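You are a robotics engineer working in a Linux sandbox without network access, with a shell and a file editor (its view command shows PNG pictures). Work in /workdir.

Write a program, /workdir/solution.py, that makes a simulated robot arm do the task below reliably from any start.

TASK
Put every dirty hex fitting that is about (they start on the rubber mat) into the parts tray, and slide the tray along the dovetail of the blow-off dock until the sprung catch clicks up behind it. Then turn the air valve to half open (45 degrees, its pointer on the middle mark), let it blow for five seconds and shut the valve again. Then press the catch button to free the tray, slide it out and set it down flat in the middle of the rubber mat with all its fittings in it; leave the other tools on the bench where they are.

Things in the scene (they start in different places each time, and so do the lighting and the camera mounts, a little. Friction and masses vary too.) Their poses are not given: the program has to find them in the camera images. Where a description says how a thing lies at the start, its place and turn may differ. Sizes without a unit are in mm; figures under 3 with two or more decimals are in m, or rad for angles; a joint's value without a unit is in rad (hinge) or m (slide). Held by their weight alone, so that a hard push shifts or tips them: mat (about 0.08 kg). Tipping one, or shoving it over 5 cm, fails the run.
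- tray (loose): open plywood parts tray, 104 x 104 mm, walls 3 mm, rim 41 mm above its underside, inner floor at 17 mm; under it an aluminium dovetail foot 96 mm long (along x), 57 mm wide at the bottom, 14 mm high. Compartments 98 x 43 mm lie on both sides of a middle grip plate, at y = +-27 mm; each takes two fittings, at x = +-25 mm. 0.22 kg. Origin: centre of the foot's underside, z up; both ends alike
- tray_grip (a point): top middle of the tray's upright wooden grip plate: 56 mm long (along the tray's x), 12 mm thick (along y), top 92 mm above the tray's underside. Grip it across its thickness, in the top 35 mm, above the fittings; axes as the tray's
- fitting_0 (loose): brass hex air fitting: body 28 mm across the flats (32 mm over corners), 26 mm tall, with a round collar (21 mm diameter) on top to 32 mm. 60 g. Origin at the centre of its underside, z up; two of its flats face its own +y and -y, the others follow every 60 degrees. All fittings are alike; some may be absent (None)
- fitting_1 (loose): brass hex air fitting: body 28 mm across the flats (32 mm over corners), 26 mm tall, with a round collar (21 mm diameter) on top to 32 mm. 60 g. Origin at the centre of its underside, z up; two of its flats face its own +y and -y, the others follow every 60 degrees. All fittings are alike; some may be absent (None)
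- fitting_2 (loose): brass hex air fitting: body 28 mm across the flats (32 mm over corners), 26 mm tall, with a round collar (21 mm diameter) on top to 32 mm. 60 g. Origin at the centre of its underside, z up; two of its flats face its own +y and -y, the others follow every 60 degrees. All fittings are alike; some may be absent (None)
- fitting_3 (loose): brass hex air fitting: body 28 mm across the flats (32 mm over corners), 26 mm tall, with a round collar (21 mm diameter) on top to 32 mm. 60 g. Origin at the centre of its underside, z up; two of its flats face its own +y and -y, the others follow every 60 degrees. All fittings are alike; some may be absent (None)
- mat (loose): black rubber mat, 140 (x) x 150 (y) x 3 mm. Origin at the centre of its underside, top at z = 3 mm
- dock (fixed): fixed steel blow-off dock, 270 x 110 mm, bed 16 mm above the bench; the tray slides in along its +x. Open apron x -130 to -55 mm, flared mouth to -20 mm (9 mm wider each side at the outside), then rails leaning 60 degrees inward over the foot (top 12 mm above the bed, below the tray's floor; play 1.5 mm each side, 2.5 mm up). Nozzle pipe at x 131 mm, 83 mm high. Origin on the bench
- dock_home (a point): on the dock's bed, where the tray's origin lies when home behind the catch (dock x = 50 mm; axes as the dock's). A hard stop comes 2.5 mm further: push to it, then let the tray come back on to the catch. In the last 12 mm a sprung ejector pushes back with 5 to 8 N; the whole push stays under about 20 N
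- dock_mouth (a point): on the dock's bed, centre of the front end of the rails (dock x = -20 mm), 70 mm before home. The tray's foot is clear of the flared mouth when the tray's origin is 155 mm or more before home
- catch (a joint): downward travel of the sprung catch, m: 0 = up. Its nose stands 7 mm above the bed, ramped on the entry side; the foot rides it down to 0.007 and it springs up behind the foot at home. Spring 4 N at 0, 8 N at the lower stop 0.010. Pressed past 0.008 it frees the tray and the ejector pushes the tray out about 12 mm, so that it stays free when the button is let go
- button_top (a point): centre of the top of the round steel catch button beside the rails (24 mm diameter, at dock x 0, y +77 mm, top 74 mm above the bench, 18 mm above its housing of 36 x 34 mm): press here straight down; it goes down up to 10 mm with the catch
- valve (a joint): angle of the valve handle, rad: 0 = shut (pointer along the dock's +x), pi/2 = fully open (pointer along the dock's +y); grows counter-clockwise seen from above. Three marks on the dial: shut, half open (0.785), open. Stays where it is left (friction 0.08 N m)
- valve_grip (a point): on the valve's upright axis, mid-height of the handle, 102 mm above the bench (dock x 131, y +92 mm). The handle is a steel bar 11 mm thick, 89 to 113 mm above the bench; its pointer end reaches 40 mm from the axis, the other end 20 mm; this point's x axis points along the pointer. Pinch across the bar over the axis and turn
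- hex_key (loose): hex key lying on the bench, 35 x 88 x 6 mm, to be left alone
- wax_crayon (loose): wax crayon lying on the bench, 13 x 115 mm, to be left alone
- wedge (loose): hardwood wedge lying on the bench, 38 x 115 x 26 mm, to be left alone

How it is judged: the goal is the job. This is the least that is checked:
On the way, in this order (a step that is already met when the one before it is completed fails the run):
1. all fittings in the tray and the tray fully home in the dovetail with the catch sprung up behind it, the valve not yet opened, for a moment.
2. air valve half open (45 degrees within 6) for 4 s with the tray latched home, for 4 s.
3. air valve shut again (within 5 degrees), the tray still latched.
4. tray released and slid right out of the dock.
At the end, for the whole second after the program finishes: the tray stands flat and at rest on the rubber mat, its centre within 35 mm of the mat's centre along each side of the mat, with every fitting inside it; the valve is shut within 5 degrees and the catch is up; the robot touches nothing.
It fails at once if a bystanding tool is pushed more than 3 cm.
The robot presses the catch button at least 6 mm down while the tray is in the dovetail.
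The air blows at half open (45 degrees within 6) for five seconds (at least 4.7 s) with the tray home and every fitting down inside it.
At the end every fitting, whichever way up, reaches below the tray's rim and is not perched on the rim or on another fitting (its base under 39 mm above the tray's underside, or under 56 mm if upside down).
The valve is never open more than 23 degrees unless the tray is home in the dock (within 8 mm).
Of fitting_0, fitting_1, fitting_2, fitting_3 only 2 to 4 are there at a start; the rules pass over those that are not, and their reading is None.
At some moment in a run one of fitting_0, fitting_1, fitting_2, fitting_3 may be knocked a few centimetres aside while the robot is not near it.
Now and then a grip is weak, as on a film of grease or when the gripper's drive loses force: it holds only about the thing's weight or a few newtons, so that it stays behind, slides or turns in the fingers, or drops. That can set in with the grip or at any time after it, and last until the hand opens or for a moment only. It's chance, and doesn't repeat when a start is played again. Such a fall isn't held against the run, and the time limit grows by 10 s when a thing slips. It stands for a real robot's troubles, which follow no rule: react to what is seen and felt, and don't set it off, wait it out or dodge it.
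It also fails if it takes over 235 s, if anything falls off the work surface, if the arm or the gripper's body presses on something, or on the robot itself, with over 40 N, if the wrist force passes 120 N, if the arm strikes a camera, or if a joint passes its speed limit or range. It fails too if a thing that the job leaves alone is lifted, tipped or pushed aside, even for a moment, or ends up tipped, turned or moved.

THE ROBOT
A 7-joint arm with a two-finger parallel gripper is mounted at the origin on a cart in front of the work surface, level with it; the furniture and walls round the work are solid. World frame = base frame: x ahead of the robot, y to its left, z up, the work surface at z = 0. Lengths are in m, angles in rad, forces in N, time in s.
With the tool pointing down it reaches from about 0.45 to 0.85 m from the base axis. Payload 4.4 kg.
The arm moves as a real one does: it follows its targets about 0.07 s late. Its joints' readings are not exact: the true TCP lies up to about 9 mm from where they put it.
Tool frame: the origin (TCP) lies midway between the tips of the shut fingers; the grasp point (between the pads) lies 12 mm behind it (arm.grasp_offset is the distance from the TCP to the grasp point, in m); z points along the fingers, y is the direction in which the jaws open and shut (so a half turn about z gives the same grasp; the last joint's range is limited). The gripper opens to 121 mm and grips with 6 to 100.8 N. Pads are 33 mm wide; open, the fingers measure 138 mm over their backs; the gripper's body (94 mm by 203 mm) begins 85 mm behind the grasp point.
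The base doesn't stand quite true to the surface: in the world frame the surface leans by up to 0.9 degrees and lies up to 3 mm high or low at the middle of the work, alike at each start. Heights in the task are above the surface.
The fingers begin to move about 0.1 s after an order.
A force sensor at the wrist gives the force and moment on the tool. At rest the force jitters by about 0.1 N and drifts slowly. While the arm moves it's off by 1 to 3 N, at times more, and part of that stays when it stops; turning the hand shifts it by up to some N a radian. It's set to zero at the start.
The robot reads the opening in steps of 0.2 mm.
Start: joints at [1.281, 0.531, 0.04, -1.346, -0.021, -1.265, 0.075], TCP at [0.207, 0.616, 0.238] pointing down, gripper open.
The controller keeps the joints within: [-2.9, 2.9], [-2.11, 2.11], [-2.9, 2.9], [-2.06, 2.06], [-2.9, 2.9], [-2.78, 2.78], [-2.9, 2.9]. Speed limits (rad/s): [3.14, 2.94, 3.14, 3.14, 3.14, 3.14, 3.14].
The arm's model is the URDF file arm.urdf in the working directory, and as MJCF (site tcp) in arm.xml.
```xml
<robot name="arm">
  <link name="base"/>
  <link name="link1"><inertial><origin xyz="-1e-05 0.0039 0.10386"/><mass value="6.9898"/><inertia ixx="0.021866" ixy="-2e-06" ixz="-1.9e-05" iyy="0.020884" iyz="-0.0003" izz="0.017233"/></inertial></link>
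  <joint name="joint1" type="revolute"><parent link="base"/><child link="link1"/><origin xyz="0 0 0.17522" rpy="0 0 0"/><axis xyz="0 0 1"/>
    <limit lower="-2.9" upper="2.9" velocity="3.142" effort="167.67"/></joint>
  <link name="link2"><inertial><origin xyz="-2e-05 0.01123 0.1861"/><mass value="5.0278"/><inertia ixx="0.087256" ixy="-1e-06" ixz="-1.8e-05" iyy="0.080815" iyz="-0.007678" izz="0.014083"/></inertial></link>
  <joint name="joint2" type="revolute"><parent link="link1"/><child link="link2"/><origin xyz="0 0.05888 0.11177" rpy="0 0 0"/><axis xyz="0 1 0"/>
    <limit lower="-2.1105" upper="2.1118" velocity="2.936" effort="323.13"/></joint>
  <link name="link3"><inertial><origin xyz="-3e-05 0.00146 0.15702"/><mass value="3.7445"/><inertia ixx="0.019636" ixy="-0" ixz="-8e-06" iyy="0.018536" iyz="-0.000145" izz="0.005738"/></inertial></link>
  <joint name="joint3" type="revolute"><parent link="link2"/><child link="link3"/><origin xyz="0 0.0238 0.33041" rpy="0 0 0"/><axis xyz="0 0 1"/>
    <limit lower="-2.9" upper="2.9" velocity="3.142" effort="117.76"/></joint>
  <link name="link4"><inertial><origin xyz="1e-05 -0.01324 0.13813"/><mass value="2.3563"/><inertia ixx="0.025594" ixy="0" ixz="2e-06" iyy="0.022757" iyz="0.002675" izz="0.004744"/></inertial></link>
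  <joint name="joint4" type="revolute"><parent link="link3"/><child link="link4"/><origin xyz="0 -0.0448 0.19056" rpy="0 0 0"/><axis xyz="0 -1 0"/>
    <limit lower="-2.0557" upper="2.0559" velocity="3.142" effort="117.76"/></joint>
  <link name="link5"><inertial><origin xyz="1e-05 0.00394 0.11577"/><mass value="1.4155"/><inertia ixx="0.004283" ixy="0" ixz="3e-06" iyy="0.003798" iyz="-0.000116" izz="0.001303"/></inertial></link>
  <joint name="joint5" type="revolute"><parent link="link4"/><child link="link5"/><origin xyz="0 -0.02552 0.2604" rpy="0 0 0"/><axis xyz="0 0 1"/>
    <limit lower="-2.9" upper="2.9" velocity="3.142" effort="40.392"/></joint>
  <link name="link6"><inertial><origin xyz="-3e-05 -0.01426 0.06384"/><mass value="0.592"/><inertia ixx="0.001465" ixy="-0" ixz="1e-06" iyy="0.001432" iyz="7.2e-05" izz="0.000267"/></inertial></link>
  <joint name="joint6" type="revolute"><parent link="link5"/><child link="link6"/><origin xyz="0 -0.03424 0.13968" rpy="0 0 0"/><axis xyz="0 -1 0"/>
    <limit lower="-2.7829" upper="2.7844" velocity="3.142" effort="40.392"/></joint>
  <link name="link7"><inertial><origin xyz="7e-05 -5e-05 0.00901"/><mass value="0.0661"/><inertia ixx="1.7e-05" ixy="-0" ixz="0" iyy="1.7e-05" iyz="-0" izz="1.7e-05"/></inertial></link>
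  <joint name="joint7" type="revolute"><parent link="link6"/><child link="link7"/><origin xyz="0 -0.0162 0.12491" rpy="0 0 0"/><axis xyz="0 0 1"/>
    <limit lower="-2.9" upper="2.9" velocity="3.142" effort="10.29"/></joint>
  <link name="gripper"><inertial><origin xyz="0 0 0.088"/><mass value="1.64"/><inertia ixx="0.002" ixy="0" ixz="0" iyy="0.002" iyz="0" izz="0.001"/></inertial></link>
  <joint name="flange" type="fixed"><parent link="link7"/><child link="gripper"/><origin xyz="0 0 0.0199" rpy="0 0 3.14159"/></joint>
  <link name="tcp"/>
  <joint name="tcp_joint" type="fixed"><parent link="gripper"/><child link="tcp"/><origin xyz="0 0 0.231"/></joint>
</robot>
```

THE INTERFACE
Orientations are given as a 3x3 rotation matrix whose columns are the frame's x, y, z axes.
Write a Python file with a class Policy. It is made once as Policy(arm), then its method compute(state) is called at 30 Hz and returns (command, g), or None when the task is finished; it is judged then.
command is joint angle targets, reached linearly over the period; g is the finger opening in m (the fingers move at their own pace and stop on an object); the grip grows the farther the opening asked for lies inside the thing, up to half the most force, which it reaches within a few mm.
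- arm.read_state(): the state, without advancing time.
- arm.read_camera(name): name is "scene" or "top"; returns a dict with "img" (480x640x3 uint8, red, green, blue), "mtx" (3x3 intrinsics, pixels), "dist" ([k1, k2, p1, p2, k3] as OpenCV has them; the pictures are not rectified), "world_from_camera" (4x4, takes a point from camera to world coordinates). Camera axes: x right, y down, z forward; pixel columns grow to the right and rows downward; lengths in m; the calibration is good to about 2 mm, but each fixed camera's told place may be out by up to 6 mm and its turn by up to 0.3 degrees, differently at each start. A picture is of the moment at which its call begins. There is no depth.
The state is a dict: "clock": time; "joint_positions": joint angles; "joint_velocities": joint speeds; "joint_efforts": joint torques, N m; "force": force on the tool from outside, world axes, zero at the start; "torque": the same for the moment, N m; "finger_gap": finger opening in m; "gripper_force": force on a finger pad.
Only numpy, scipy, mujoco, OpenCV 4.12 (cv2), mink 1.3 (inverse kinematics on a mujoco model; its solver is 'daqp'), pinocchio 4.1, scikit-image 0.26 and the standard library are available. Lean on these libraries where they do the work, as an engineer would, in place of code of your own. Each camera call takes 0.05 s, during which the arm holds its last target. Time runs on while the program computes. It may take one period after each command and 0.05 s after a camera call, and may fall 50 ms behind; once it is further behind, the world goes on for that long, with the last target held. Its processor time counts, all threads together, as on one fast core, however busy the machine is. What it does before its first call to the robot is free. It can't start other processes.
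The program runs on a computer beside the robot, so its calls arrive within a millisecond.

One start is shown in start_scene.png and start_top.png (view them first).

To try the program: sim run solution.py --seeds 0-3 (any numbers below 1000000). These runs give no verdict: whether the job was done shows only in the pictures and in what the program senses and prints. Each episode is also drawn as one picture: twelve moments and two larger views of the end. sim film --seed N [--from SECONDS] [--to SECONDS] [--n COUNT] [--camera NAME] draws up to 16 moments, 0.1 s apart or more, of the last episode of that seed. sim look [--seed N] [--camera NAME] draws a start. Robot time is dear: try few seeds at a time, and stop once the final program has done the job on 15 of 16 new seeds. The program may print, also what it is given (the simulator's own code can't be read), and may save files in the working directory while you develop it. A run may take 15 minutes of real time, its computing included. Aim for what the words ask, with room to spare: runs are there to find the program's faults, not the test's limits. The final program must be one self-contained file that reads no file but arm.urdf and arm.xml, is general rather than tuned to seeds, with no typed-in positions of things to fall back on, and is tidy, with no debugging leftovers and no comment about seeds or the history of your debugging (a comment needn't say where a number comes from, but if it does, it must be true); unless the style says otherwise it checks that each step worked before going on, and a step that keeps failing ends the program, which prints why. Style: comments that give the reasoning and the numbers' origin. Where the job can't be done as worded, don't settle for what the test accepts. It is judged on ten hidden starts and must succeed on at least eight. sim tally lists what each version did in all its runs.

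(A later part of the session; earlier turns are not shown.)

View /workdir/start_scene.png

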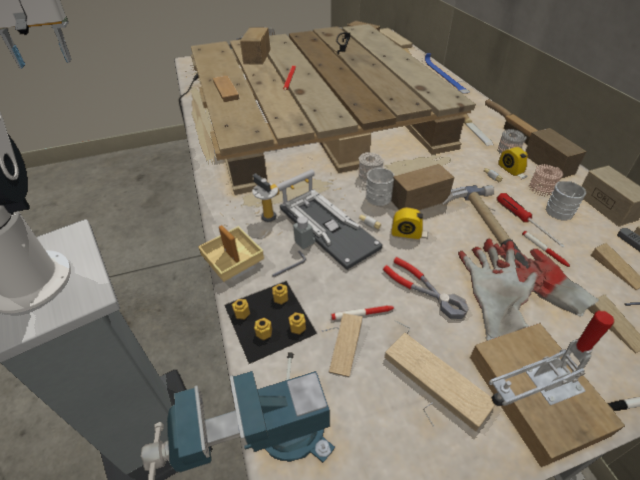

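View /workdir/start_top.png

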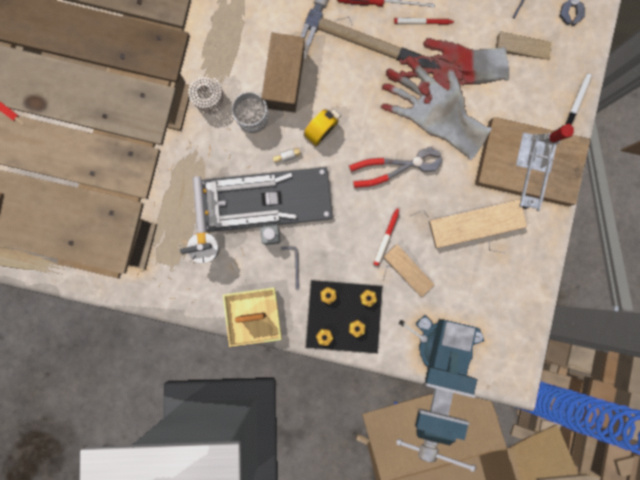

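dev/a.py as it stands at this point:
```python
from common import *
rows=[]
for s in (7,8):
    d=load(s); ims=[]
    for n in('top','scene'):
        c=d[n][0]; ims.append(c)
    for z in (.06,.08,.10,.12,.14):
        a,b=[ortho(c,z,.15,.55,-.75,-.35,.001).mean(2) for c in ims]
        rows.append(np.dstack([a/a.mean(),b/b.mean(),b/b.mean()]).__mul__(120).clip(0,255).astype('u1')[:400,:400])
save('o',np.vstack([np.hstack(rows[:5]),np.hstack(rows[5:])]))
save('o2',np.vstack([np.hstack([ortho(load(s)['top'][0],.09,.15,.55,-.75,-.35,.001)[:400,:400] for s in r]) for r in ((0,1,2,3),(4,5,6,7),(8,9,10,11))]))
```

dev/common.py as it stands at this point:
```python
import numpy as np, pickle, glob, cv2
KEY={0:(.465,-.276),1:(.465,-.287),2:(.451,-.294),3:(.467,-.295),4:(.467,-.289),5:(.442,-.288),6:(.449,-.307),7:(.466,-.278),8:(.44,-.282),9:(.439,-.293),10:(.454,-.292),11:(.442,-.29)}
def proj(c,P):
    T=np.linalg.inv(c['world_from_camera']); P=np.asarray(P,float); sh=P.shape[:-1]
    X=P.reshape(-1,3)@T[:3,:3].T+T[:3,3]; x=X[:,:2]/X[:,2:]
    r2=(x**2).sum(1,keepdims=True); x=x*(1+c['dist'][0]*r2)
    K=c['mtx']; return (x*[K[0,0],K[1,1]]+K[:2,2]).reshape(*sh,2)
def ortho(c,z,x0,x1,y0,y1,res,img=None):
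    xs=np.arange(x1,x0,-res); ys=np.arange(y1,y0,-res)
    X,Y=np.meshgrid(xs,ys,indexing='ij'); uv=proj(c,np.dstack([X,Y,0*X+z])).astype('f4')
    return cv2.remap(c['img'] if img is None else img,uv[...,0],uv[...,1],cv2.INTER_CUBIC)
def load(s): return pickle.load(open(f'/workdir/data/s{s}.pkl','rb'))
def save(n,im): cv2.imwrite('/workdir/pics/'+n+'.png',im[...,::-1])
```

```bash
cd /workdir; cat > solution.py <<'E'
"""Load the hex fittings into the tray, blow them off in the dock, set the tray on the mat.

Things are found in the top camera by fitting their known outlines to the picture.  Camera and
arm may disagree by 2 cm, far more than the job's clearances, so the arm first feels the fixed
dock to learn the difference.  Every later step runs in a loop of "look, act, look again", which
also repairs what a knock or a weak grip has undone.

Units are m, rad, N and s.  Sizes come from the task's description unless marked as measured.
A pose on the bench is (x, y, yaw) as the camera has it; heights are above the bench.
"""
from collections import namedtuple

import cv2
import mink
import mujoco
import numpy as np
from scipy.ndimage import map_coordinates
from scipy.optimize import minimize

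DT = 1 / 30
DEG = np.pi / 180

# Dock, in its own frame.
BED = 0.016
HOME_X = 0.050
APRON_X = -0.110            # tray's origin, 5 mm clear of the flared mouth (-0.105)
BUTTON = np.array([0.0, 0.077])
BUTTON_TOP = 0.074
BUTTON_WIDTH = 0.024
VALVE = np.array([0.131, 0.092])
HANDLE_TOP = 0.113
HANDLE_WIDTH = 0.011
HALF_OPEN = 45 * DEG
BLOW_TIME = 5.0

# Tray, in its own frame, and mat.
TRAY_HALF = 0.052
TRAY_INNER = 0.049
TRAY_FLOOR = 0.017
TRAY_RIM = 0.041
PLATE_TOP = 0.092
COMPARTMENT_Y = 0.0275      # midway between the plate (0.006) and the wall (0.049)
MAT_TOP = 0.003

# How the hand works on them.
SLOT_X = 0.021              # leaves a finger the same room at the wall as at the next fitting
FITTING_GRIP = 0.013        # fingertips above a fitting's base: half way up the hexagon
FITTING_CARRY = 0.078       # a fitting that has slid to the fingertips still clears the rim
PLATE_GRIP = 0.061          # 31 mm of plate between the pads, 12 mm above the fittings' collars
TRAY_CARRY = 0.042          # over 31 + 6 mm: a tray that has slid down cannot drag the hex key
TRAVEL = 0.140              # clears the valve handle (0.113) and the docked tray (0.108)
STAND_BACK = np.array([0.40, 0.08, 0.25])   # hand and arm out of the top camera's way
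ELBOW_SWING = -1.1          # joint 3; swung out so, the arm reaches in to 0.39 m, tool down
MID_YAW = -0.7              # the hand's yaw with joint 7 about in the middle of its range


class Failure(Exception):
    """A step that cannot be done; ends the program."""


# ---------------------------------------------------------------------------------- geometry

def unit(angle):
    return np.array([np.cos(angle), np.sin(angle)])


def turned(points, angle):
    c, s = unit(angle)
    return np.asarray(points) @ np.array([[c, s], [-s, c]])


def to_world(pose, points):
    return pose[:2] + turned(points, pose[2])


def to_local(pose, points):
    return turned(np.asarray(points) - pose[:2], -pose[2])


def nearest(angle, to, period=np.pi):
    """The angle, give or take whole periods, that lies closest to another."""
    return to + (angle - to + period / 2) % period - period / 2


def distance_to_segment(point, a, b):
    share = np.clip((point - a) @ (b - a) / max((b - a) @ (b - a), 1e-12), 0, 1)
    return np.linalg.norm(a + share * (b - a) - point)


def ease(u):
    """Minimum-jerk progress from 0 to 1; its peak speed is 1.875, its peak acceleration 5.77."""
    u = min(max(u, 0.0), 1.0)
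    return u ** 3 * (10 - 15 * u + 6 * u * u)


def beyond(value, band):
    """What is left of a value outside a dead band."""
    return value - np.clip(value, -band, band)


# ---------------------------------------------------------------------------------- outlines
# An outline is a table of points on the sides of upright prisms.  A row holds x, y, the outward
# normal, the prism's lowest and highest z, and +1 if it is brighter than its surroundings or -1.

def edge(a, b, heights, sign=1):
    """Points every 3 mm from a to b (all given in mm), with the prism on the left."""
    a, b = np.array(a, float), np.array(b, float)
    length = np.linalg.norm(b - a)
    count = max(1, round(length / 3))
    points = a + np.outer((np.arange(count) + 0.5) / count, b - a)
    normal = turned((b - a) / length, -np.pi / 2)
    return np.array([[*p / 1e3, *normal, heights[0] / 1e3, heights[1] / 1e3, sign] for p in points])


def polygon(corners, heights, sign=1):
    return np.vstack([edge(a, b, heights, sign) for a, b in zip(corners, np.roll(corners, -1, 0))])


def box(x0, x1, y0, y1, heights, sign=1):
    return polygon([(x0, y0), (x1, y0), (x1, y1), (x0, y1)], heights, sign)


def regular(x, y, radius, sides, heights):
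    return polygon([(x, y) + radius * unit(2 * np.pi * k / sides) for k in range(sides)], heights)


# The dock's rails, bolts and dial were measured in top-camera pictures.  Bright steel on the dark
# bed is used most, because a shadow beside the bed would pass for the bed's edge.
DOCK_OUTLINE = np.vstack([
    edge((-20, 25.5), (95, 25.5), (28, 28)), edge((95, 47), (-20, 47), (28, 28)),
    edge((95, -25.5), (-20, -25.5), (28, 28)), edge((-20, -47), (95, -47), (28, 28)),
    edge((-130, 50), (-130, -50), (0, 16), -1),
    edge((-125, -55), (-60, -55), (0, 16), -1), edge((-60, 55), (-125, 55), (0, 16), -1),
    regular(-118, 44, 5, 12, (18, 18)), regular(-118, -44, 5, 12, (18, 18)),
    regular(0, 77, 12, 24, (74, 74)), regular(131, 92, 30, 24, (80, 80))])
HANDLE_OUTLINE = np.vstack([edge((8, -5.5), (38, -5.5), (89, 113), -1),
                            edge((38, 5.5), (8, 5.5), (89, 113), -1)])
MAT_OUTLINE = box(-70, 70, -75, 75, (3, 3), -1)
TRAY_OUTLINE = box(-52, 52, -52, 52, (14, 41))
PLATE_OUTLINE = box(-28, 28, -6, 6, (92, 92))
STANDING_OUTLINE = regular(0, 0, 16.2, 6, (0, 26))
LYING_OUTLINE = polygon([(-16, -16), (10, -16), (10, -10.5), (16, -10.5),
                         (16, 10.5), (10, 10.5), (10, 16), (-16, 16)], (10, 20))


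# ---------------------------------------------------------------------------------- seeing

class Picture:
    """One top-camera picture, with the means to read it in bench coordinates."""

    # The plan view covers the arm's reach in front of the cart, at about the camera's resolution.
    PLAN_CORNER = np.array([0.24, -0.70])
    PLAN_CELL = 0.002
    PLAN_SIZE = (330, 470)

    def __init__(self, shot):
        self.mtx, self.dist = np.array(shot["mtx"], float), np.array(shot["dist"], float)
        self.eye = np.array(shot["world_from_camera"])[:3, 3]
        self.camera_from_world = np.linalg.inv(shot["world_from_camera"])
        self.rvec = cv2.Rodrigues(self.camera_from_world[:3, :3])[0]
        red, green, blue = cv2.split(shot["img"].astype(np.float32))
        # Colour divided by brightness is nearly the same in sun and shade.  Measured yellowness:
        # bench under 0.2, plywood about 0.4, brass about 0.75.  Redness singles out the grip plate.
        self.grey = (red + green + blue) / 3
        self.yellow = ((red + green) / 2 - blue) / (self.grey + 3)
        self.red = (red - green) / (self.grey + 3)

    def sample(self, channel, xy, z):
        points = np.column_stack([xy, np.broadcast_to(z, len(xy))])
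        pixels = cv2.projectPoints(points, self.rvec, self.camera_from_world[:3, 3],
                                   self.mtx, self.dist)[0][:, 0]
        return map_coordinates(channel, pixels.T[::-1], order=1, mode="nearest")

    def plan(self, channel, z):
        """The channel as seen straight down on the plane at height z; columns x, rows y."""
        (x, y), cell = self.PLAN_CORNER, self.PLAN_CELL
        rays = self.camera_from_world[:3] @ [[cell, 0, x], [0, cell, y], [0, 0, z], [0, 0, 1]]
        maps = cv2.initUndistortRectifyMap(self.mtx, self.dist, None, np.linalg.inv(rays),
                                           self.PLAN_SIZE, cv2.CV_32FC1)
        return cv2.remap(channel, *maps, cv2.INTER_LINEAR, borderMode=cv2.BORDER_REPLICATE)

    def cells(self, xy):
        return np.round((np.asarray(xy) - self.PLAN_CORNER) / self.PLAN_CELL).astype(np.int32)

    def place(self, cell):
        return self.PLAN_CORNER + np.array(cell) * self.PLAN_CELL

    def seen_at(self, xy, z, plane):
        """Where a point at height z appears on the plane at another height."""
        return self.eye[:2] + (xy - self.eye[:2]) * (self.eye[2] - plane) / (self.eye[2] - z)

    def contrast(self, channel, outline, pose, base=0.0, reach=0.002):
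        """Mean step in the channel across an outline that stands at a pose and a height."""
        xy, normal = to_world(pose, outline[:, :2]), turned(outline[:, 2:4], pose[2])
        # A side that faces the camera shows, so there the silhouette is the prism's lower edge.
        facing = np.sum((self.eye[:2] - xy) * normal, axis=1) > 0
        z = base + np.where(facing, outline[:, 4], outline[:, 5])
        both = np.vstack([xy - reach * normal, xy + reach * normal])
        inside, outside = self.sample(channel, both, np.tile(z, 2)).reshape(2, -1)
        return float(np.mean((inside - outside) * outline[:, 6]))

    def search(self, channel, outline, z, period):
        """Rough pose of an outline anywhere in the plan, by correlation at half resolution."""
        plan, cell = cv2.pyrDown(self.plan(channel, z)), 2 * self.PLAN_CELL
        half = int(np.hypot(*outline[:, :2].T).max() / cell) + 3
        best, pose = -np.inf, None
        for yaw in np.arange(0, period, 3 * DEG):
            kernel = np.zeros((2 * half + 1, 2 * half + 1), np.float32)
            for side in (1, -1):
                points = turned(outline[:, :2] - side * cell * outline[:, 2:4], yaw)
                column, row = np.round(points / cell).astype(int).T + half
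                np.add.at(kernel, (row, column), side * outline[:, 6])
            _, score, _, at = cv2.minMaxLoc(cv2.filter2D(plan, -1, kernel))
            if score > best:
                best, pose = score, np.array([*self.place(2 * np.array(at)), yaw])
        return pose

    def refine(self, channel, outline, pose, base=0.0, reaches=(0.004, 0.002)):
        """The pose of greatest contrast near a rough one, and that contrast."""
        # One unit of any parameter moves the outline's far points by 1 mm.
        scale = 1e-3 * np.array([1, 1, 1 / np.hypot(*outline[:, :2].T).max()])
        for reach in reaches:
            found = minimize(
                lambda step: -self.contrast(channel, outline, pose + step * scale, base, reach),
                np.zeros(3), method="Nelder-Mead",
                options={"initial_simplex": np.vstack([np.zeros(3), 2 * np.eye(3)]),
                         "xatol": 0.1, "fatol": np.inf})
            pose = pose + found.x * scale
        return pose, -found.fun


# base: height of what it stands on; jaws: the directions in which it can be pinched; grip: the
# fingertips' height for that; upright: its dark bore shows from above.
Fitting = namedtuple("Fitting", "xy base jaws grip upright in_tray")


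class Scene:
    """What is known of the bench.  The contrast limits are about half the least ones measured."""

    def __init__(self, picture):
        self.picture = picture
        rough = picture.search(picture.grey, DOCK_OUTLINE, 0.028, 2 * np.pi)
        self.dock, contrast = picture.refine(picture.grey, DOCK_OUTLINE, rough)
        if contrast < 25:
            raise Failure("the dock is not to be seen")
        self.find_mat()
        self.find_tray()
        self.learn_brass()
        self.update(picture)
        self.count = len(self.fittings)
        if not 2 <= self.count <= 4:
            raise Failure(f"{self.count} fittings seen where there should be 2 to 4")

    def update(self, picture):
        self.picture = picture
        self.find_tray()
        self.find_fittings()

    def find_mat(self):
        # On a logarithmic scale the black mat stands out from merely dark things.
        picture = self.picture
        rough = picture.search(np.log(picture.grey + 10), MAT_OUTLINE, MAT_TOP, np.pi)
        self.mat, contrast = picture.refine(picture.grey, MAT_OUTLINE, rough)
        if contrast < 20:
            raise Failure("the mat is not to be seen")

    def ground(self, xy):
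        """Height of what a thing at this place stands on."""
        if np.all(np.abs(to_local(self.dock, xy) - [0.005, 0]) < [0.135, 0.055]):
            return BED
        return MAT_TOP if np.all(np.abs(to_local(self.mat, xy)) < [0.070, 0.075]) else 0.0

    def find_tray(self):
        picture = self.picture
        wood = np.minimum(picture.yellow, 0.45)     # so that brass counts for no more than wood
        rough = picture.search(wood, TRAY_OUTLINE, 0.035, np.pi / 2)
        self.tray_base = self.ground(rough[:2])
        pose, contrast = picture.refine(wood, TRAY_OUTLINE, rough, self.tray_base)
        if contrast < 0.08:
            raise Failure("the tray is not to be seen")
        # The plate tells the square tray's x from its y.  It gets a search of its own because it
        # stands off to one side if the tray has come down tilted.
        steps = np.arange(-0.020, 0.021, 0.004)
        guesses = [np.array([*to_world(pose, (x, y)), pose[2] + turn])
                   for turn in (0, np.pi / 2) for x in steps for y in steps]
        guess = max(guesses, key=lambda g: picture.contrast(
            picture.red, PLATE_OUTLINE, g, self.tray_base, 0.004))
        plate, _ = picture.refine(picture.red, PLATE_OUTLINE, guess, self.tray_base)
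        self.tray = np.array([*pose[:2], nearest(guess[2], self.dock[2])])
        tilted = np.linalg.norm(plate[:2] - pose[:2]) > 0.006
        self.plate = plate[:2] if tilted else pose[:2]

    def learn_brass(self):
        """Take this light's brass and plywood colours, and note what else looks like brass."""
        picture = self.picture
        yellow = picture.plan(picture.yellow, 0.026)
        on_mat = self.mask(to_world(self.mat, box(-75, 75, -80, 80, (0, 0))[:, :2]))
        in_tray = self.mask(to_world(self.tray, TRAY_OUTLINE[:, :2]))
        brass = np.median(yellow[on_mat & (yellow > 0.45)])
        self.brass_level = (brass + np.median(yellow[in_tray])) / 2
        others = (yellow > self.brass_level) & ~on_mat & ~in_tray
        self.other_brass = cv2.dilate(others.astype(np.uint8), np.ones((3, 3))) > 0

    def mask(self, points):
        """The plan cells inside the convex hull of some points."""
        mask = np.zeros(Picture.PLAN_SIZE[::-1], np.uint8)
        return cv2.fillConvexPoly(mask, cv2.convexHull(self.picture.cells(points)), 1) > 0

    def find_fittings(self):
        picture, plane = self.picture, 0.026
        brass = (picture.plan(picture.yellow, plane) > self.brass_level) & ~self.other_brass
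        top = to_world(np.array([*self.plate, self.tray[2]]), PLATE_OUTLINE[:, :2])
        foot = to_world(self.tray, PLATE_OUTLINE[:, :2])
        brass &= ~self.mask(np.vstack([picture.seen_at(top, self.tray_base + PLATE_TOP, plane),
                                       picture.seen_at(foot, self.tray_base + TRAY_FLOOR, plane)]))
        # Take the fullest disc of a fitting's size, strike it out and go on: this also parts
        # fittings that touch.  The bore is filled first.
        brass = cv2.morphologyEx(brass.astype(np.float32), cv2.MORPH_CLOSE, np.ones((3, 3)))
        disc = cv2.getStructuringElement(cv2.MORPH_ELLIPSE, (15, 15)).astype(np.float32)
        self.fittings = []
        while True:
            fullness = cv2.filter2D(brass, -1, disc / disc.sum())
            _, peak, _, at = cv2.minMaxLoc(cv2.GaussianBlur(fullness, (0, 0), 1.5))
            if peak < 0.45:
                return
            cv2.circle(brass, at, 8, 0, -1)
            self.fittings.append(self.examine_fitting(picture.place(at), plane))

    def examine_fitting(self, seen, plane):
        picture = self.picture
        in_tray = np.abs(to_local(self.tray, seen)).max() < TRAY_HALF + 0.004
        base = self.tray_base + TRAY_FLOOR if in_tray else self.ground(seen)
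        xy = picture.seen_at(seen, plane, base + 0.016)

        def fit(outline, period):
            rough = max((np.array([*xy, yaw]) for yaw in np.arange(0, period, 10 * DEG)),
                        key=lambda pose: picture.contrast(picture.yellow, outline, pose, base))
            return picture.refine(picture.yellow, outline, rough, base, reaches=(0.003,))

        pose, contrast = fit(STANDING_OUTLINE, 60 * DEG)
        ring = np.array([unit(k * 30 * DEG) for k in range(12)])
        bore, body = (picture.sample(picture.grey, pose[:2] + r * ring, base + 0.032).mean()
                      for r in (0.002, 0.010))
        upright = bore < 0.7 * body
        if not upright:
            lying, lying_contrast = fit(LYING_OUTLINE, 2 * np.pi)
            if lying_contrast > contrast:
                # Pinched by its ends or its corners, which lie only 14 mm up.
                return Fitting(lying[:2], base, lying[2] + np.array([0, 90]) * DEG,
                               0.009, False, in_tray)
        return Fitting(pose[:2], base, pose[2] + np.array([30, 90, 150]) * DEG,
                       FITTING_GRIP, upright, in_tray)

    def valve_angle(self):
        axis = to_world(self.dock, VALVE)
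        angles = np.arange(-10, 100, 0.5) * DEG
        return max(angles, key=lambda angle: self.picture.contrast(
            self.picture.grey, HANDLE_OUTLINE, np.array([*axis, self.dock[2] + angle])))

    def tray_in_dock(self):
        """The tray's x along the dock if it lies in line with the rails, else None."""
        x, y = to_local(self.dock, self.tray[:2])
        in_line = abs(y) < 0.006 and abs(self.tray[2] - self.dock[2]) < 6 * DEG
        return x if in_line and x > APRON_X - 0.012 else None

    def tray_is_home(self):
        # Without the catch behind it the ejector would hold the tray 12 mm short of home.
        x = self.tray_in_dock()
        return x is not None and abs(x - HOME_X) < 0.005

    def looks_seated(self, fitting):
        """Whether a fitting in the tray stands where only the floor can be under it."""
        x, y = np.abs(to_local(self.tray, fitting.xy))
        apart = all(np.linalg.norm(other.xy - fitting.xy) > 0.026
                    for other in self.fittings if other is not fitting)
        return fitting.upright and apart and x < 0.037 and y < 0.037

    def free_slot(self, moving, entry):
        """The place in the tray for the next fitting, which comes in over the end at x = entry."""
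        taken = [to_local(self.tray, f.xy) for f in self.fittings if f.in_tray and f is not moving]
        slots = []
        for y in (COMPARTMENT_Y, -COMPARTMENT_Y):
            # Stretches left for a centre: 16 mm (a corner) from the walls, 32 mm from a neighbour.
            others = sorted(p[0] for p in taken if p[1] * y > -1e-4)
            starts = [0.016 - TRAY_INNER] + [x + 0.032 for x in others]
            ends = [x - 0.032 for x in others] + [TRAY_INNER - 0.016]
            for start, end in zip(starts, ends):
                # The far end is filled first, so that nothing is carried over a neighbour.
                x = (start + end) / 2 if others else -np.sign(entry) * SLOT_X
                slots.append((end - start, x, y))
        return np.array(max(slots)[1:])

    def pinches(self, fitting, opening, liked_yaw):
        """Ways to take a fitting as (hand's yaw, shift along the pads), the roomiest first."""
        if fitting.in_tray:
            return [(liked_yaw, 0.0)]
        picture = self.picture
        # Coloured things (wood, brass, the crayon) and the dock's raised parts are in the way.
        things = (picture.plan(picture.yellow, 0.026) > 0.25).astype(np.uint8)
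        things = cv2.morphologyEx(things, cv2.MORPH_OPEN, np.ones((4, 4)))
        own = picture.seen_at(fitting.xy, fitting.base + 0.016, 0.026)
        cv2.circle(things, tuple(map(int, picture.cells(own))), 10, 0, -1)
        bed_from = -55 if fitting.base == BED else -130
        for part in (box(bed_from, 140, -55, 55, (0, 0)), box(-18, 18, 55, 94, (0, 0)),
                     regular(131, 92, 30, 12, (0, 0))):
            things[self.mask(to_world(self.dock, part[:, :2]))] = 1
        room = cv2.distanceTransform(1 - things, cv2.DIST_L2, 5) * picture.PLAN_CELL
        fingers = np.array([(x, side * (opening / 2 + y)) for x in np.linspace(-0.0165, 0.0165, 7)
                            for y in (0, 0.0085) for side in (1, -1)])

        def merit(pinch):
            yaw, shift = pinch
            column, row = picture.cells(to_world(np.array([*own, yaw]), fingers + [shift, 0])).T
            gaps = map_coordinates(room, [row, column], order=0)
            # Room beyond 8 mm is of no use; then a centred pinch and a small turn decide.
            return (min(gaps.min(), 0.008) - 0.02 * np.mean(gaps == 0)
                    - 0.5 * abs(shift) - 0.001 * abs(yaw - liked_yaw))

        return sorted(((nearest(jaw + np.pi / 2, MID_YAW), shift) for jaw in fitting.jaws
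                       for shift in (0.0, -0.005, 0.005)), key=merit, reverse=True)

    def clear_of_dock(self, path, radius):
        """Whether a disc moved along a path passes the dock's button, valve and pipe."""
        posts = [(BUTTON + [x, y], 0.0) for x in (-0.018, 0.018) for y in (-0.017, 0.017)]
        posts += [(VALVE, 0.030)] + [(np.array([VALVE[0], y]), 0.020) for y in (-0.04, 0, 0.04)]
        return all(distance_to_segment(to_world(self.dock, post), a, b) > radius + size
                   for post, size in posts for a, b in zip(path, path[1:]))


# ---------------------------------------------------------------------------------- moving

class Hand:
    """Moves the downward tool.  Methods that take time are generators: one yield, one period.

    Its pose is (x, y, z, yaw) in the arm's own coordinates; the jaws shut at right angles to yaw.
    """

    def __init__(self):
        self.model = mujoco.MjModel.from_xml_path("arm.xml")
        self.data = mujoco.MjData(self.model)
        self.configuration = mink.Configuration(self.model)
        # At the very edge of reach the elbow gives way first, then the tilt, and the place last.
        self.tool_task = mink.FrameTask("tcp", "site", position_cost=1.0, orientation_cost=0.05)
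        self.elbow_task = mink.PostureTask(self.model, cost=[0, 0, 0.003, 0, 0, 0, 0])
        self.limits = [mink.ConfigurationLimit(self.model, min_distance_from_limits=0.02)]
        self.state = self.pose = None
        self.periods = 0

    def sense(self, state):
        self.state = state
        if self.pose is None:
            self.configuration.update(np.array(state["joint_positions"]))
            self.first_swing = state["joint_positions"][2]
            self.pose = self.measured()
            self.opening = state["finger_gap"]
            self.zero = np.array(state["force"])

    def command(self):
        """Joint targets for the present pose.  The elbow swings out during the first 3 s."""
        self.periods += 1
        swing = self.first_swing + (ELBOW_SWING - self.first_swing) * ease(self.periods * DT / 3)
        self.elbow_task.set_target(np.array([0, 0, swing, 0, 0, 0, 0]))
        down = mink.SO3.from_z_radians(self.pose[3]) @ mink.SO3.from_x_radians(np.pi)
        self.tool_task.set_target(mink.SE3.from_rotation_and_translation(down, self.pose[:3]))
        for _ in range(3):
            step = mink.solve_ik(self.configuration, [self.tool_task, self.elbow_task], 1.0,
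                                 "daqp", damping=1e-7, limits=self.limits)
            self.configuration.integrate_inplace(step, 1.0)
        return self.configuration.q.copy(), self.opening

    def measured(self):
        self.data.qpos[:] = self.state["joint_positions"]
        mujoco.mj_kinematics(self.model, self.data)
        axes = self.data.site_xmat[0]
        return np.array([*self.data.site_xpos[0], np.arctan2(axes[3], axes[0])])

    @property
    def gap(self):
        return self.state["finger_gap"]

    @property
    def force(self):
        return self.state["force"] - self.zero

    def wait(self, seconds):
        for _ in range(round(seconds / DT)):
            yield

    def tare(self):
        """Let the arm settle and take the force it feels now as nothing."""
        yield from self.wait(0.2)
        readings = []
        for _ in range(3):
            readings.append(np.array(self.state["force"]))
            yield
        self.zero = np.mean(readings, axis=0)

    def move(self, *waypoints, speed=0.45, acceleration=1.3, stop=None):
        """Go through waypoints, rounding the corners a little.  False if `stop` cut it short."""
        legs, start, end, duration = [], self.pose.copy(), 0.0, 0.0
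        for a, b in zip((start, *waypoints), waypoints):
            way, turn = np.linalg.norm((b - a)[:3]), abs(b[3] - a[3])
            if way + turn < 1e-5:
                continue
            previous = duration
            duration = max(0.3, 1.875 * way / speed, np.sqrt(5.77 * way / acceleration),
                           1.875 * turn / (4 * speed), np.sqrt(5.77 * turn / (6 * acceleration)))
            begin = end - 0.3 * min(previous, duration)
            legs.append((begin, duration, b - a))
            end = begin + duration
        for time in np.arange(DT, end + DT, DT):
            self.pose = start + sum(ease((time - t) / span) * leg for t, span, leg in legs)
            yield
            if stop is not None and stop():
                return False
        return True

    def lower(self, z, speed=0.025, limit=3.0):
        """Go down slowly to z.  Returns the height at which something stopped it, or None."""
        yield from self.tare()
        rate = 0.0
        while self.measured()[2] > z + 0.0005 or self.pose[2] > z:
            # The arm lags by 0.1 s: the readings, not the targets, tell where it met something.
            if np.linalg.norm(self.force) > limit:
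                self.pose[2] = self.measured()[2]
                return self.pose[2]
            rate = min(speed, rate + 0.1 * DT)
            self.pose[2] -= rate * DT
            yield
            if self.pose[2] < z and self.measured()[2] < z + rate * 0.1:
                break
        self.pose[2] = z
        return None

    def give_way(self):
        """Yield to sideways force for one period.

        Gain x stiffness x lag stays under 1 for the 4 to 8 N/mm measured at the fingertips.
        """
        self.pose[:2] += np.clip(0.0008 * beyond(self.force[:2], 1.5), -0.008, 0.008) * DT

    def open(self, opening):
        self.opening = opening
        for _ in range(30):
            yield
            if abs(self.gap - opening) < 0.001:
                return

    def close(self, width):
        """Shut gently on a thing about this wide, centring on it if it will not move."""
        self.opening = self.gap
        while self.opening > max(width - 0.010, 0.0):
            self.opening = max(self.opening - 0.040 * DT, 0.0)
            self.give_way()
            yield
        self.opening = 0.0
        for _ in range(10):
            self.give_way()
            yield

    def feel_centre(self, width):
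        """Shut slowly until a finger meets a fixed thing; returns the way to that thing's middle."""
        yield from self.tare()
        across, opening = unit(self.pose[3] + np.pi / 2), self.opening
        while abs(self.force[:2] @ across) < 1.2 and self.state["gripper_force"] < 2.0:
            if self.gap < width - 0.005:
                raise Failure("the fingers did not find the catch button")
            self.opening = max(self.opening - 0.025 * DT, 0.0)
            yield
        # A finger is pushed outward, away from the thing's middle on the same side.
        way = np.sign(self.force[:2] @ across) * max(self.gap - width, 0.0) / 2 * across
        self.opening = opening
        return way


# ---------------------------------------------------------------------------------- the job

class Policy:
    def __init__(self, arm):
        self.arm = arm
        self.hand = Hand()
        self.scene = None
        self.shift = np.zeros(2)    # the arm's x, y of a place less the camera's
        self.bench = np.zeros(3)    # the bench in the arm's coordinates: z = bench . (x, y, 1)
        self.job = self.run()

    def compute(self, state):
        self.hand.sense(state)
        try:
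            next(self.job)
        except StopIteration:
            self.say("done")
            return None
        except Failure as failure:
            self.say(f"stopped: {failure}")
            return None
        return self.hand.command()

    def say(self, text):
        print(f"{self.hand.state['clock']:6.1f} s  {text}")

    def run(self):
        self.scene = Scene(Picture(self.arm.read_camera("top")))
        self.say(f"{self.scene.count} fittings on the mat")
        yield from self.calibrate()
        yield from self.dock_tray()
        yield from self.blow()
        yield from self.free_tray()
        yield from self.return_tray()

    # ------------------------------------------------------------------ places

    def at(self, xy, height, yaw=None):
        """The hand's pose for a place seen by the camera and a height above the bench."""
        xy = xy + self.shift
        return np.array([*xy, height + self.bench @ [*xy, 1],
                         self.hand.pose[3] if yaw is None else yaw])

    def here(self):
        return self.hand.pose[:2] - self.shift

    def height(self):
        return self.hand.pose[2] - self.at(self.here(), 0.0)[2]

    def dock_yaw(self):
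        return nearest(self.scene.dock[2], MID_YAW - HALF_OPEN / 2)

    def risen(self):
        return self.at(self.here(), max(self.height(), TRAVEL))

    def travel(self, xy, height, yaw):
        """Go up, across above everything, and down."""
        yield from self.hand.move(self.risen(), self.at(xy, max(height, TRAVEL), yaw),
                                  self.at(xy, height, yaw))

    def lower_to(self, height, **how):
        """Go down feeling the way; True if something stopped the hand before that height."""
        return (yield from self.hand.lower(self.at(self.here(), height)[2], **how)) is not None

    def look(self):
        yield from self.hand.move(self.risen(), np.array([*STAND_BACK, MID_YAW]))
        yield from self.hand.wait(0.1)
        self.scene.update(Picture(self.arm.read_camera("top")))

    def let_go(self, room):
        """Open just enough to free what is held, and draw the fingers straight up."""
        yield from self.hand.open(max(self.hand.gap, 0.012) + 2 * room)
        yield from self.hand.wait(0.15)
        yield from self.hand.move(self.at(self.here(), self.height() + 0.035), speed=0.15)

    # ------------------------------------------------------------------ calibration

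    def feel_height(self, xy, height, yaw, doubt):
        """Touch, with shut fingers, a top expected at this height; returns its height."""
        self.hand.opening = 0.0
        yield from self.travel(xy, height + doubt, yaw)
        if not (yield from self.lower_to(height - doubt, speed=0.015)):
            return None
        return self.height()

    def calibrate(self):
        """Learn the bench's plane and the camera's offset in the arm's coordinates."""
        hand, scene, yaw = self.hand, self.scene, self.dock_yaw()
        touches = []

        def touch(xy, height, yaw, doubt, name):
            if (yield from self.feel_height(xy, height, yaw, doubt)) is None:
                raise Failure(f"the fingers did not find the {name}")
            touches.append(hand.pose[:3] - [0, 0, height])

        # Arm (9 mm), bench (3 mm) and its lean may together be 16 mm out in height.
        yield from touch(to_world(scene.dock, (-0.090, 0)), BED, yaw, 0.018, "dock's apron")
        self.bench[2] = touches[0][2]

        # The button is round and fixed: pinching it two ways gives its centre.  The wide opening
        # allows for 23 mm of error.
        button = to_world(scene.dock, BUTTON)
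        hand.opening = 0.070
        yield from self.travel(button, BUTTON_TOP + 0.008, yaw)
        if (yield from self.lower_to(BUTTON_TOP - 0.009)):
            raise Failure("the open fingers do not fit round the catch button")
        for count, turn in enumerate((0, np.pi / 2, 0)):
            yield from hand.move(self.at(button, BUTTON_TOP - 0.009, yaw + turn))
            way = yield from hand.feel_centre(BUTTON_WIDTH)
            self.shift = self.shift + way
            # The first pinch holds good unless the button then lay near the pads' edge.
            if count == 1 and np.linalg.norm(way) < 0.010:
                break
        yield from hand.open(0.070)

        yield from touch(to_world(scene.dock, (HOME_X, 0)), BED, yaw, 0.008, "dock's bed")
        yield from touch(scene.plate, scene.tray_base + PLATE_TOP,
                         nearest(scene.tray[2] + np.pi / 2, MID_YAW), 0.010, "tray's grip plate")
        points = np.array(touches)
        self.bench = np.linalg.solve(np.column_stack([points[:, :2], np.ones(3)]), points[:, 2])
        if np.hypot(*self.bench[:2]) > 3 * DEG:
            raise Failure("the touches on dock and tray do not make a level bench")
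        self.say(f"camera offset {np.round(self.shift * 1e3, 1)} mm")

    # ------------------------------------------------------------------ fittings

    def load_tray(self):
        """Put fittings in until a fresh look shows all of them down in the tray."""
        scene, blocked = self.scene, 0
        for _ in range(scene.count + 6):
            yield from self.look()
            loose = [f for f in scene.fittings if not f.in_tray]
            if loose:
                fitting = min(loose, key=lambda f: np.linalg.norm(f.xy - scene.tray[:2]))
            else:
                doubtful = [f for f in scene.fittings
                            if len(scene.fittings) < scene.count or not scene.looks_seated(f)]
                fitting = yield from self.find_perched(doubtful)
            if fitting is None:
                if len(scene.fittings) >= scene.count:
                    return
                self.say(f"only {len(scene.fittings)} of {scene.count} fittings are to be seen")
                continue
            taken = yield from self.move_fitting(fitting, blocked)
            blocked = 0 if taken else blocked + 1
        raise Failure("could not get every fitting into the tray")

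    def find_perched(self, doubtful):
        """Feel the tops of fittings in the tray; returns the first that stands too high."""
        scene = self.scene
        for fitting in doubtful:
            # Seated, a top is 45 to 55 mm above the tray's underside; on the rim, 69 or more.
            x, y = to_local(scene.tray, fitting.xy)
            spot = to_world(scene.tray, (x, np.copysign(max(abs(y), 0.020), y)))
            top = yield from self.feel_height(spot, scene.tray_base + 0.075,
                                              nearest(scene.tray[2], MID_YAW), 0.015)
            if top is not None:
                self.say("a fitting is perched on the tray")
                scene.fittings = [f for f in scene.fittings if f is not fitting]
                return fitting._replace(xy=spot, base=top - 0.030)
        return None

    def move_fitting(self, fitting, blocked):
        """Take one fitting to the tray.  False if it could not even be taken hold of."""
        hand, scene = self.hand, self.scene
        tray, opening = scene.tray, 0.044
        # The fingers fit into a compartment only with the jaws along it.
        place_yaw = nearest(tray[2] + np.pi / 2, MID_YAW)
        pinches = scene.pinches(fitting, opening, place_yaw)
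        yaw, shift = pinches[blocked % len(pinches)]
        source = fitting.xy + shift * unit(yaw)

        hand.opening = opening
        yield from self.travel(source, fitting.base + 0.042, yaw)
        yield from self.lower_to(fitting.base + fitting.grip, speed=0.030)
        if self.height() > fitting.base + fitting.grip + 0.005:
            self.say("the fingers came down on something beside the fitting")
            return False
        yield from hand.close(0.028)
        if not 0.019 < hand.gap < 0.038:
            self.say("no fitting between the fingers")
            yield from hand.open(opening)
            return False
        depth = self.height() - fitting.base

        # Carry it low, so that a drop is short: in over the tray's end and along the compartment.
        # Only a way blocked by the dock or the grip plate is taken high.
        entry = np.copysign(TRAY_HALF + 0.020, to_local(tray, source)[0])
        slot = scene.free_slot(fitting, entry)
        gate = to_world(tray, (entry, slot[1]))
        target = to_world(tray, slot) + shift / 2 * unit(place_yaw)
        low = scene.tray_base + FITTING_CARRY
        is_clear = (scene.clear_of_dock([source, gate, target], 0.032)
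                    and distance_to_segment(scene.plate, source, gate) > 0.060)
        if is_clear:
            route = [self.at(source, low), self.at(gate, low, place_yaw),
                     self.at(target, low, place_yaw)]
        else:
            high = TRAVEL + 0.010
            route = [self.at(source, high), self.at(target, high, place_yaw),
                     self.at(target, low, place_yaw)]
        arrived = yield from hand.move(*route, speed=0.25, acceleration=1.0, stop=lambda: (
            hand.gap < 0.015 or np.linalg.norm(hand.force) > 8))
        if hand.gap < 0.015:
            self.say("the fitting slipped out of the fingers")
            return True

        # The fitting is inside once the fingertips are down at the collars' height (49 mm): they
        # rest on the rim or a neighbour, or it has slid in the grip.  Higher up it is itself
        # caught on something, so try a little to each side.
        floor = scene.tray_base + TRAY_FLOOR
        nudges = ((0, 0), (0, 0.004), (0, -0.004), (0.004, 0), (-0.004, 0)) if arrived else ()
        for nudge in nudges:
            yield from hand.move(self.at(target + turned(nudge, tray[2]), low - 0.012))
            yield from self.lower_to(floor + depth - 0.004)
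            if hand.gap < 0.015:
                self.say("the fitting slipped out of the fingers")
                return True
            if self.height() < scene.tray_base + 0.051:
                self.say(f"fitting let go {(self.height() - floor - depth) * 1e3:.0f} mm "
                         "above the tray's floor")
                yield from self.let_go(0.0015)
                return True
            yield from hand.move(self.at(self.here(), low - 0.012))

        self.say("the fitting would not go in; putting it on the mat")
        spare = scene.mat[:2] if fitting.in_tray else source
        yield from self.travel(spare, scene.ground(spare) + 0.040, yaw)
        yield from self.lower_to(scene.ground(spare) + depth - 0.004)
        yield from self.let_go(0.004)
        return True

    # ------------------------------------------------------------------ tray

    def grip_tray(self):
        hand, scene = self.hand, self.scene
        hand.opening = 0.034
        yield from self.travel(scene.plate, scene.tray_base + PLATE_TOP + 0.010,
                               nearest(scene.tray[2], self.dock_yaw()))
        yield from self.lower_to(scene.tray_base + PLATE_GRIP, speed=0.030)
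        if self.height() < scene.tray_base + PLATE_TOP - 0.015:
            yield from hand.close(0.012)
            if self.holds_tray():
                return True
            yield from hand.open(0.034)
        self.say("missed the tray's grip plate")
        return False

    def holds_tray(self):
        return 0.008 < self.hand.gap < 0.018

    def carry_tray(self, path, yaw):
        """Lift the gripped tray, take it along a path and stand it down at the end.

        True if it lands at the height it should, so has neither slid nor turned in the grip.
        """
        hand, scene = self.hand, self.scene
        grip = self.height() - scene.tray_base
        # The tray's corners are 74 mm from its middle.  In the rare case that the low way is
        # barred, it goes over the valve handle.
        is_clear = scene.clear_of_dock([self.here(), *path], 0.074)
        carry = grip + (TRAY_CARRY if is_clear else HANDLE_TOP + 0.015)

        def trouble():      # the full tray weighs under 6 N
            return not self.holds_tray() or np.linalg.norm(hand.force) > 12

        gently = {"speed": 0.15, "acceleration": 0.5, "stop": trouble}
        if not (yield from hand.move(self.at(self.here(), carry), **gently)):
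            self.say("the tray did not come up with the hand")
            return False
        for extra in (0.0, 0.020):      # a tray that has sunk in the grip may strike the dock's bed
            route = [self.at(xy, carry + extra, yaw) for xy in path]
            if (yield from hand.move(*route, **gently)):
                break
            if not self.holds_tray():
                self.say("the tray slipped out of the fingers")
                return False
            self.say("the tray bumped into something")
            hand.pose[:3] = hand.measured()[:3]
            yield from hand.move(self.at(self.here(), carry + 0.020), speed=0.15)
            path = path[-1:] if np.linalg.norm(self.here() - path[-1]) < np.linalg.norm(
                path[0] - path[-1]) else path
        landing = scene.ground(self.here()) + grip
        yield from self.lower_to(landing - 0.020, speed=0.020, limit=6.0)
        return self.holds_tray() and abs(self.height() - landing) < 0.003

    def slide_tray(self, goal, limit):
        """Slide the gripped tray along the dock to x = goal, or until it takes this force."""
        hand, dock = self.hand, self.scene.dock
        along, across = unit(dock[2]), unit(dock[2] + np.pi / 2)
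        if to_local(dock, self.here())[0] < APRON_X + 0.010:     # on the open apron: square it up
            start = to_world(dock, (to_local(dock, self.here())[0], 0))
            yield from hand.move(self.at(start, self.height(), self.dock_yaw()), speed=0.05)
        yield from hand.tare()
        xy, height, rate = self.here(), self.height(), 0.0
        x = to_local(dock, xy)[0]
        way = np.sign(goal - x)
        while way * (goal - x) > 0 and -way * (hand.force[:2] @ along) < limit:
            if not self.holds_tray():
                self.say("the tray slipped out of the fingers")
                return
            # Slowly at the hard stop and at the goal.  The rails steer the hand sideways, and so
            # does the bed in height, beyond the 7 N with which the catch presses up.
            slow = x > HOME_X - 0.008 or abs(goal - x) < 0.005
            rate += np.clip((0.012 if slow else 0.040) - rate, -0.15 * DT, 0.15 * DT)
            side = np.clip(0.0008 * beyond(hand.force[:2] @ across, 1.5), -0.008, 0.008)
            xy = xy + (way * rate * along + side * across) * DT
            height += 0.0002 * beyond(hand.force[2], 7.0) * DT
            x = to_local(dock, xy)[0]
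            hand.pose = self.at(xy, height)
            yield
        # Ease off, so that nothing springs when the fingers open.
        for _ in range(20):
            hand.give_way()
            yield

    def dock_tray(self):
        scene = self.scene
        for _ in range(6):
            yield from self.load_tray()
            if scene.tray_is_home():
                self.say("the tray is latched home with every fitting in it")
                return
            if not (yield from self.grip_tray()):
                continue
            is_ready = scene.tray_in_dock() is not None
            if not is_ready:
                # Round the button's housing, and on to the apron from the side.
                x, y = to_local(scene.dock, scene.tray[:2])
                corner = [(APRON_X, y - 0.015)] if y > 0.06 and x > APRON_X + 0.02 else []
                path = to_world(scene.dock, corner + [(APRON_X, 0)])
                is_ready = yield from self.carry_tray(list(path), self.dock_yaw())
            if is_ready:
                # The push takes under 20 N, so more means the hard stop.  The goal lies beyond
                # the stop by what the wrist gives under that force.
                yield from self.slide_tray(HOME_X + 0.012, limit=24.0)
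            yield from self.let_go(0.008)
        raise Failure("the tray would not latch in the dock")

    def free_tray(self):
        scene = self.scene
        button = to_world(scene.dock, BUTTON)
        for _ in range(3):
            self.hand.opening = 0.0
            yield from self.travel(button, BUTTON_TOP + 0.005, self.dock_yaw())
            # The spring and the catch's friction stay well under 18 N; the lower stop does not.
            yield from self.lower_to(BUTTON_TOP - 0.014, speed=0.010, limit=18.0)
            pressed = BUTTON_TOP - self.height()
            yield from self.hand.wait(0.6)
            yield from self.look()
            if not scene.tray_is_home():
                self.say(f"button pressed {pressed * 1e3:.0f} mm; the tray is free")
                return
        raise Failure("the catch would not free the tray")

    def return_tray(self):
        scene = self.scene
        for _ in range(8):
            # A grip may slide along the plate unfelt, so the tray is looked at, clear of the
            # mouth, before it is lifted.
            x = scene.tray_in_dock()
            in_rails = x is not None and x > APRON_X + 0.005
            if not in_rails:
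                scene.find_mat()
                if np.abs(to_local(scene.mat, scene.tray[:2])).max() < 0.012:
                    self.say("the tray stands in the middle of the mat with every fitting in it")
                    return
            if (yield from self.grip_tray()):
                if in_rails:
                    yield from self.slide_tray(APRON_X - 0.002, limit=25.0)
                else:
                    yaw = nearest(scene.mat[2], self.hand.pose[3], np.pi / 2)
                    yield from self.carry_tray([scene.mat[:2]], yaw)
                yield from self.let_go(0.008)
            yield from self.load_tray()
        raise Failure("could not bring the tray to the middle of the mat")

    # ------------------------------------------------------------------ valve

    def grip_valve(self, angle):
        hand = self.hand
        hand.opening = 0.036
        yield from self.travel(to_world(self.scene.dock, VALVE), HANDLE_TOP + 0.008,
                               self.dock_yaw() + angle)
        # 17 mm of the bar between the pads, the fingertips 7 mm above its lower edge.
        if (yield from self.lower_to(HANDLE_TOP - 0.017)):
            raise Failure("the open fingers do not fit round the valve handle")
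        yield from hand.close(HANDLE_WIDTH)
        if hand.gap < HANDLE_WIDTH - 0.003:
            raise Failure("the fingers did not find the valve handle")

    def turn_valve(self, angle):
        """Turn the gripped handle to an angle; True if it got there."""
        hand = self.hand
        start, goal = hand.pose[3], self.dock_yaw() + angle
        for progress in np.linspace(0, 1, 45):
            hand.pose[3] = start + (goal - start) * ease(progress)
            hand.give_way()
            yield
        for _ in range(4):
            # A bar that lags the 33 mm pads by one degree holds them 0.6 mm farther apart.
            # Pinching afresh squares it to them.
            yield from hand.wait(0.2)
            if abs(hand.gap - HANDLE_WIDTH) < 0.0012:
                return True
            self.say("the valve handle lags behind the fingers")
            yield from hand.open(hand.gap + 0.010)
            yield from hand.close(HANDLE_WIDTH)
        return False

    def blow(self):
        scene = self.scene
        yield from self.grip_valve(scene.valve_angle())
        has_opened = yield from self.turn_valve(HALF_OPEN)
        if has_opened:
            self.say("valve half open")
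            yield from self.hand.wait(BLOW_TIME)
        for _ in range(3):
            # Half a degree short of shut, so as not to strain against the valve's stop.
            yield from self.turn_valve(0.5 * DEG)
            yield from self.let_go(0.010)
            yield from self.look()
            angle = scene.valve_angle()
            if abs(angle) < 3.5 * DEG:
                break
            yield from self.grip_valve(angle)
        else:
            raise Failure("the valve would not shut")
        if not has_opened:
            raise Failure("the valve would not turn to half open")
        self.say(f"valve shut, seen at {angle / DEG:.1f} degrees")
E
cd dev; cat > see.py <<'E'
from common import *
import sys,time; sys.path.insert(0,'..'); import solution as S
def draw(sc,c,x0=.3,x1=.76,y0=-.52,y1=.08,res=.001):
    z=.026; im=ortho(c,z,x0,x1,y0,y1,res).copy(); pic=sc.picture
    def pts(o,pose,base,col):
        xy=pic.seen_at(S.to_world(pose,o[:,:2]),(o[:,5]+base)[:,None],z)
        for p in xy: im[int(np.clip(round((x1-p[0])/res),0,im.shape[0]-1)),int(np.clip(round((y1-p[1])/res),0,im.shape[1]-1))]=col
    pts(S.DOCK_OUTLINE,sc.dock,0,(255,0,0)); pts(S.MAT_OUTLINE,sc.mat,0,(255,0,0)); pts(S.TRAY_OUTLINE,sc.tray,sc.tray_base,(0,0,255)); pts(S.PLATE_OUTLINE,np.r_[sc.plate,sc.tray[2]],sc.tray_base,(0,0,255))
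    pts(S.HANDLE_OUTLINE,np.r_[S.to_world(sc.dock,S.VALVE),sc.dock[2]+sc.valve_angle()],0,(255,0,0))
    for f in sc.fittings:
        if len(f.jaws)==3: pts(S.STANDING_OUTLINE,np.r_[f.xy,f.jaws[0]-30*S.DEG],f.base,(0,0,255) if f.upright else (255,0,255))
        else: pts(S.LYING_OUTLINE,np.r_[f.xy,f.jaws[0]],f.base,(255,0,0))
    return im
if __name__=='__main__':
    ims=[]
    for s in range(12):
        c=load(s)['top'][0]; t=time.process_time(); sc=S.Scene(S.Picture(c)); t1=time.process_time(); sc.update(S.Picture(c)); t2=time.process_time(); p=sc.picture
        print(s,'%.2f %.2f'%(t1-t,t2-t1),sc.count,(sc.dock*[1e3,1e3,57.3]).round(1),(sc.tray*[1e3,1e3,57.3]).round(1),'valve %.1f'%(sc.valve_angle()*57.3),'lvl %.2f'%sc.brass_level,
          'c %.0f %.0f %.2f'%(p.contrast(p.grey,S.DOCK_OUTLINE,sc.dock),p.contrast(p.grey,S.MAT_OUTLINE,sc.mat),p.contrast(np.minimum(p.yellow,.45),S.TRAY_OUTLINE,sc.tray)),
          'plate',(S.to_local(sc.tray,p.refine(p.red,S.PLATE_OUTLINE,sc.tray)[0][:2])*1e3).round(1),'btn',((S.to_local(sc.dock,p.refine(p.grey,S.regular(0,0,12,24,(74,74)),np.r_[S.to_world(sc.dock,S.BUTTON),0])[0][:2])-S.BUTTON)*1e3).round(1),[int(f.upright) for f in sc.fittings],(S.to_local(sc.dock,sc.tray[:2])*1e3).round())
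        ims.append(draw(sc,c))
    save('o',np.vstack([np.hstack(ims[i:i+3]) for i in range(0,12,3)]))
E
python3 see.py
```

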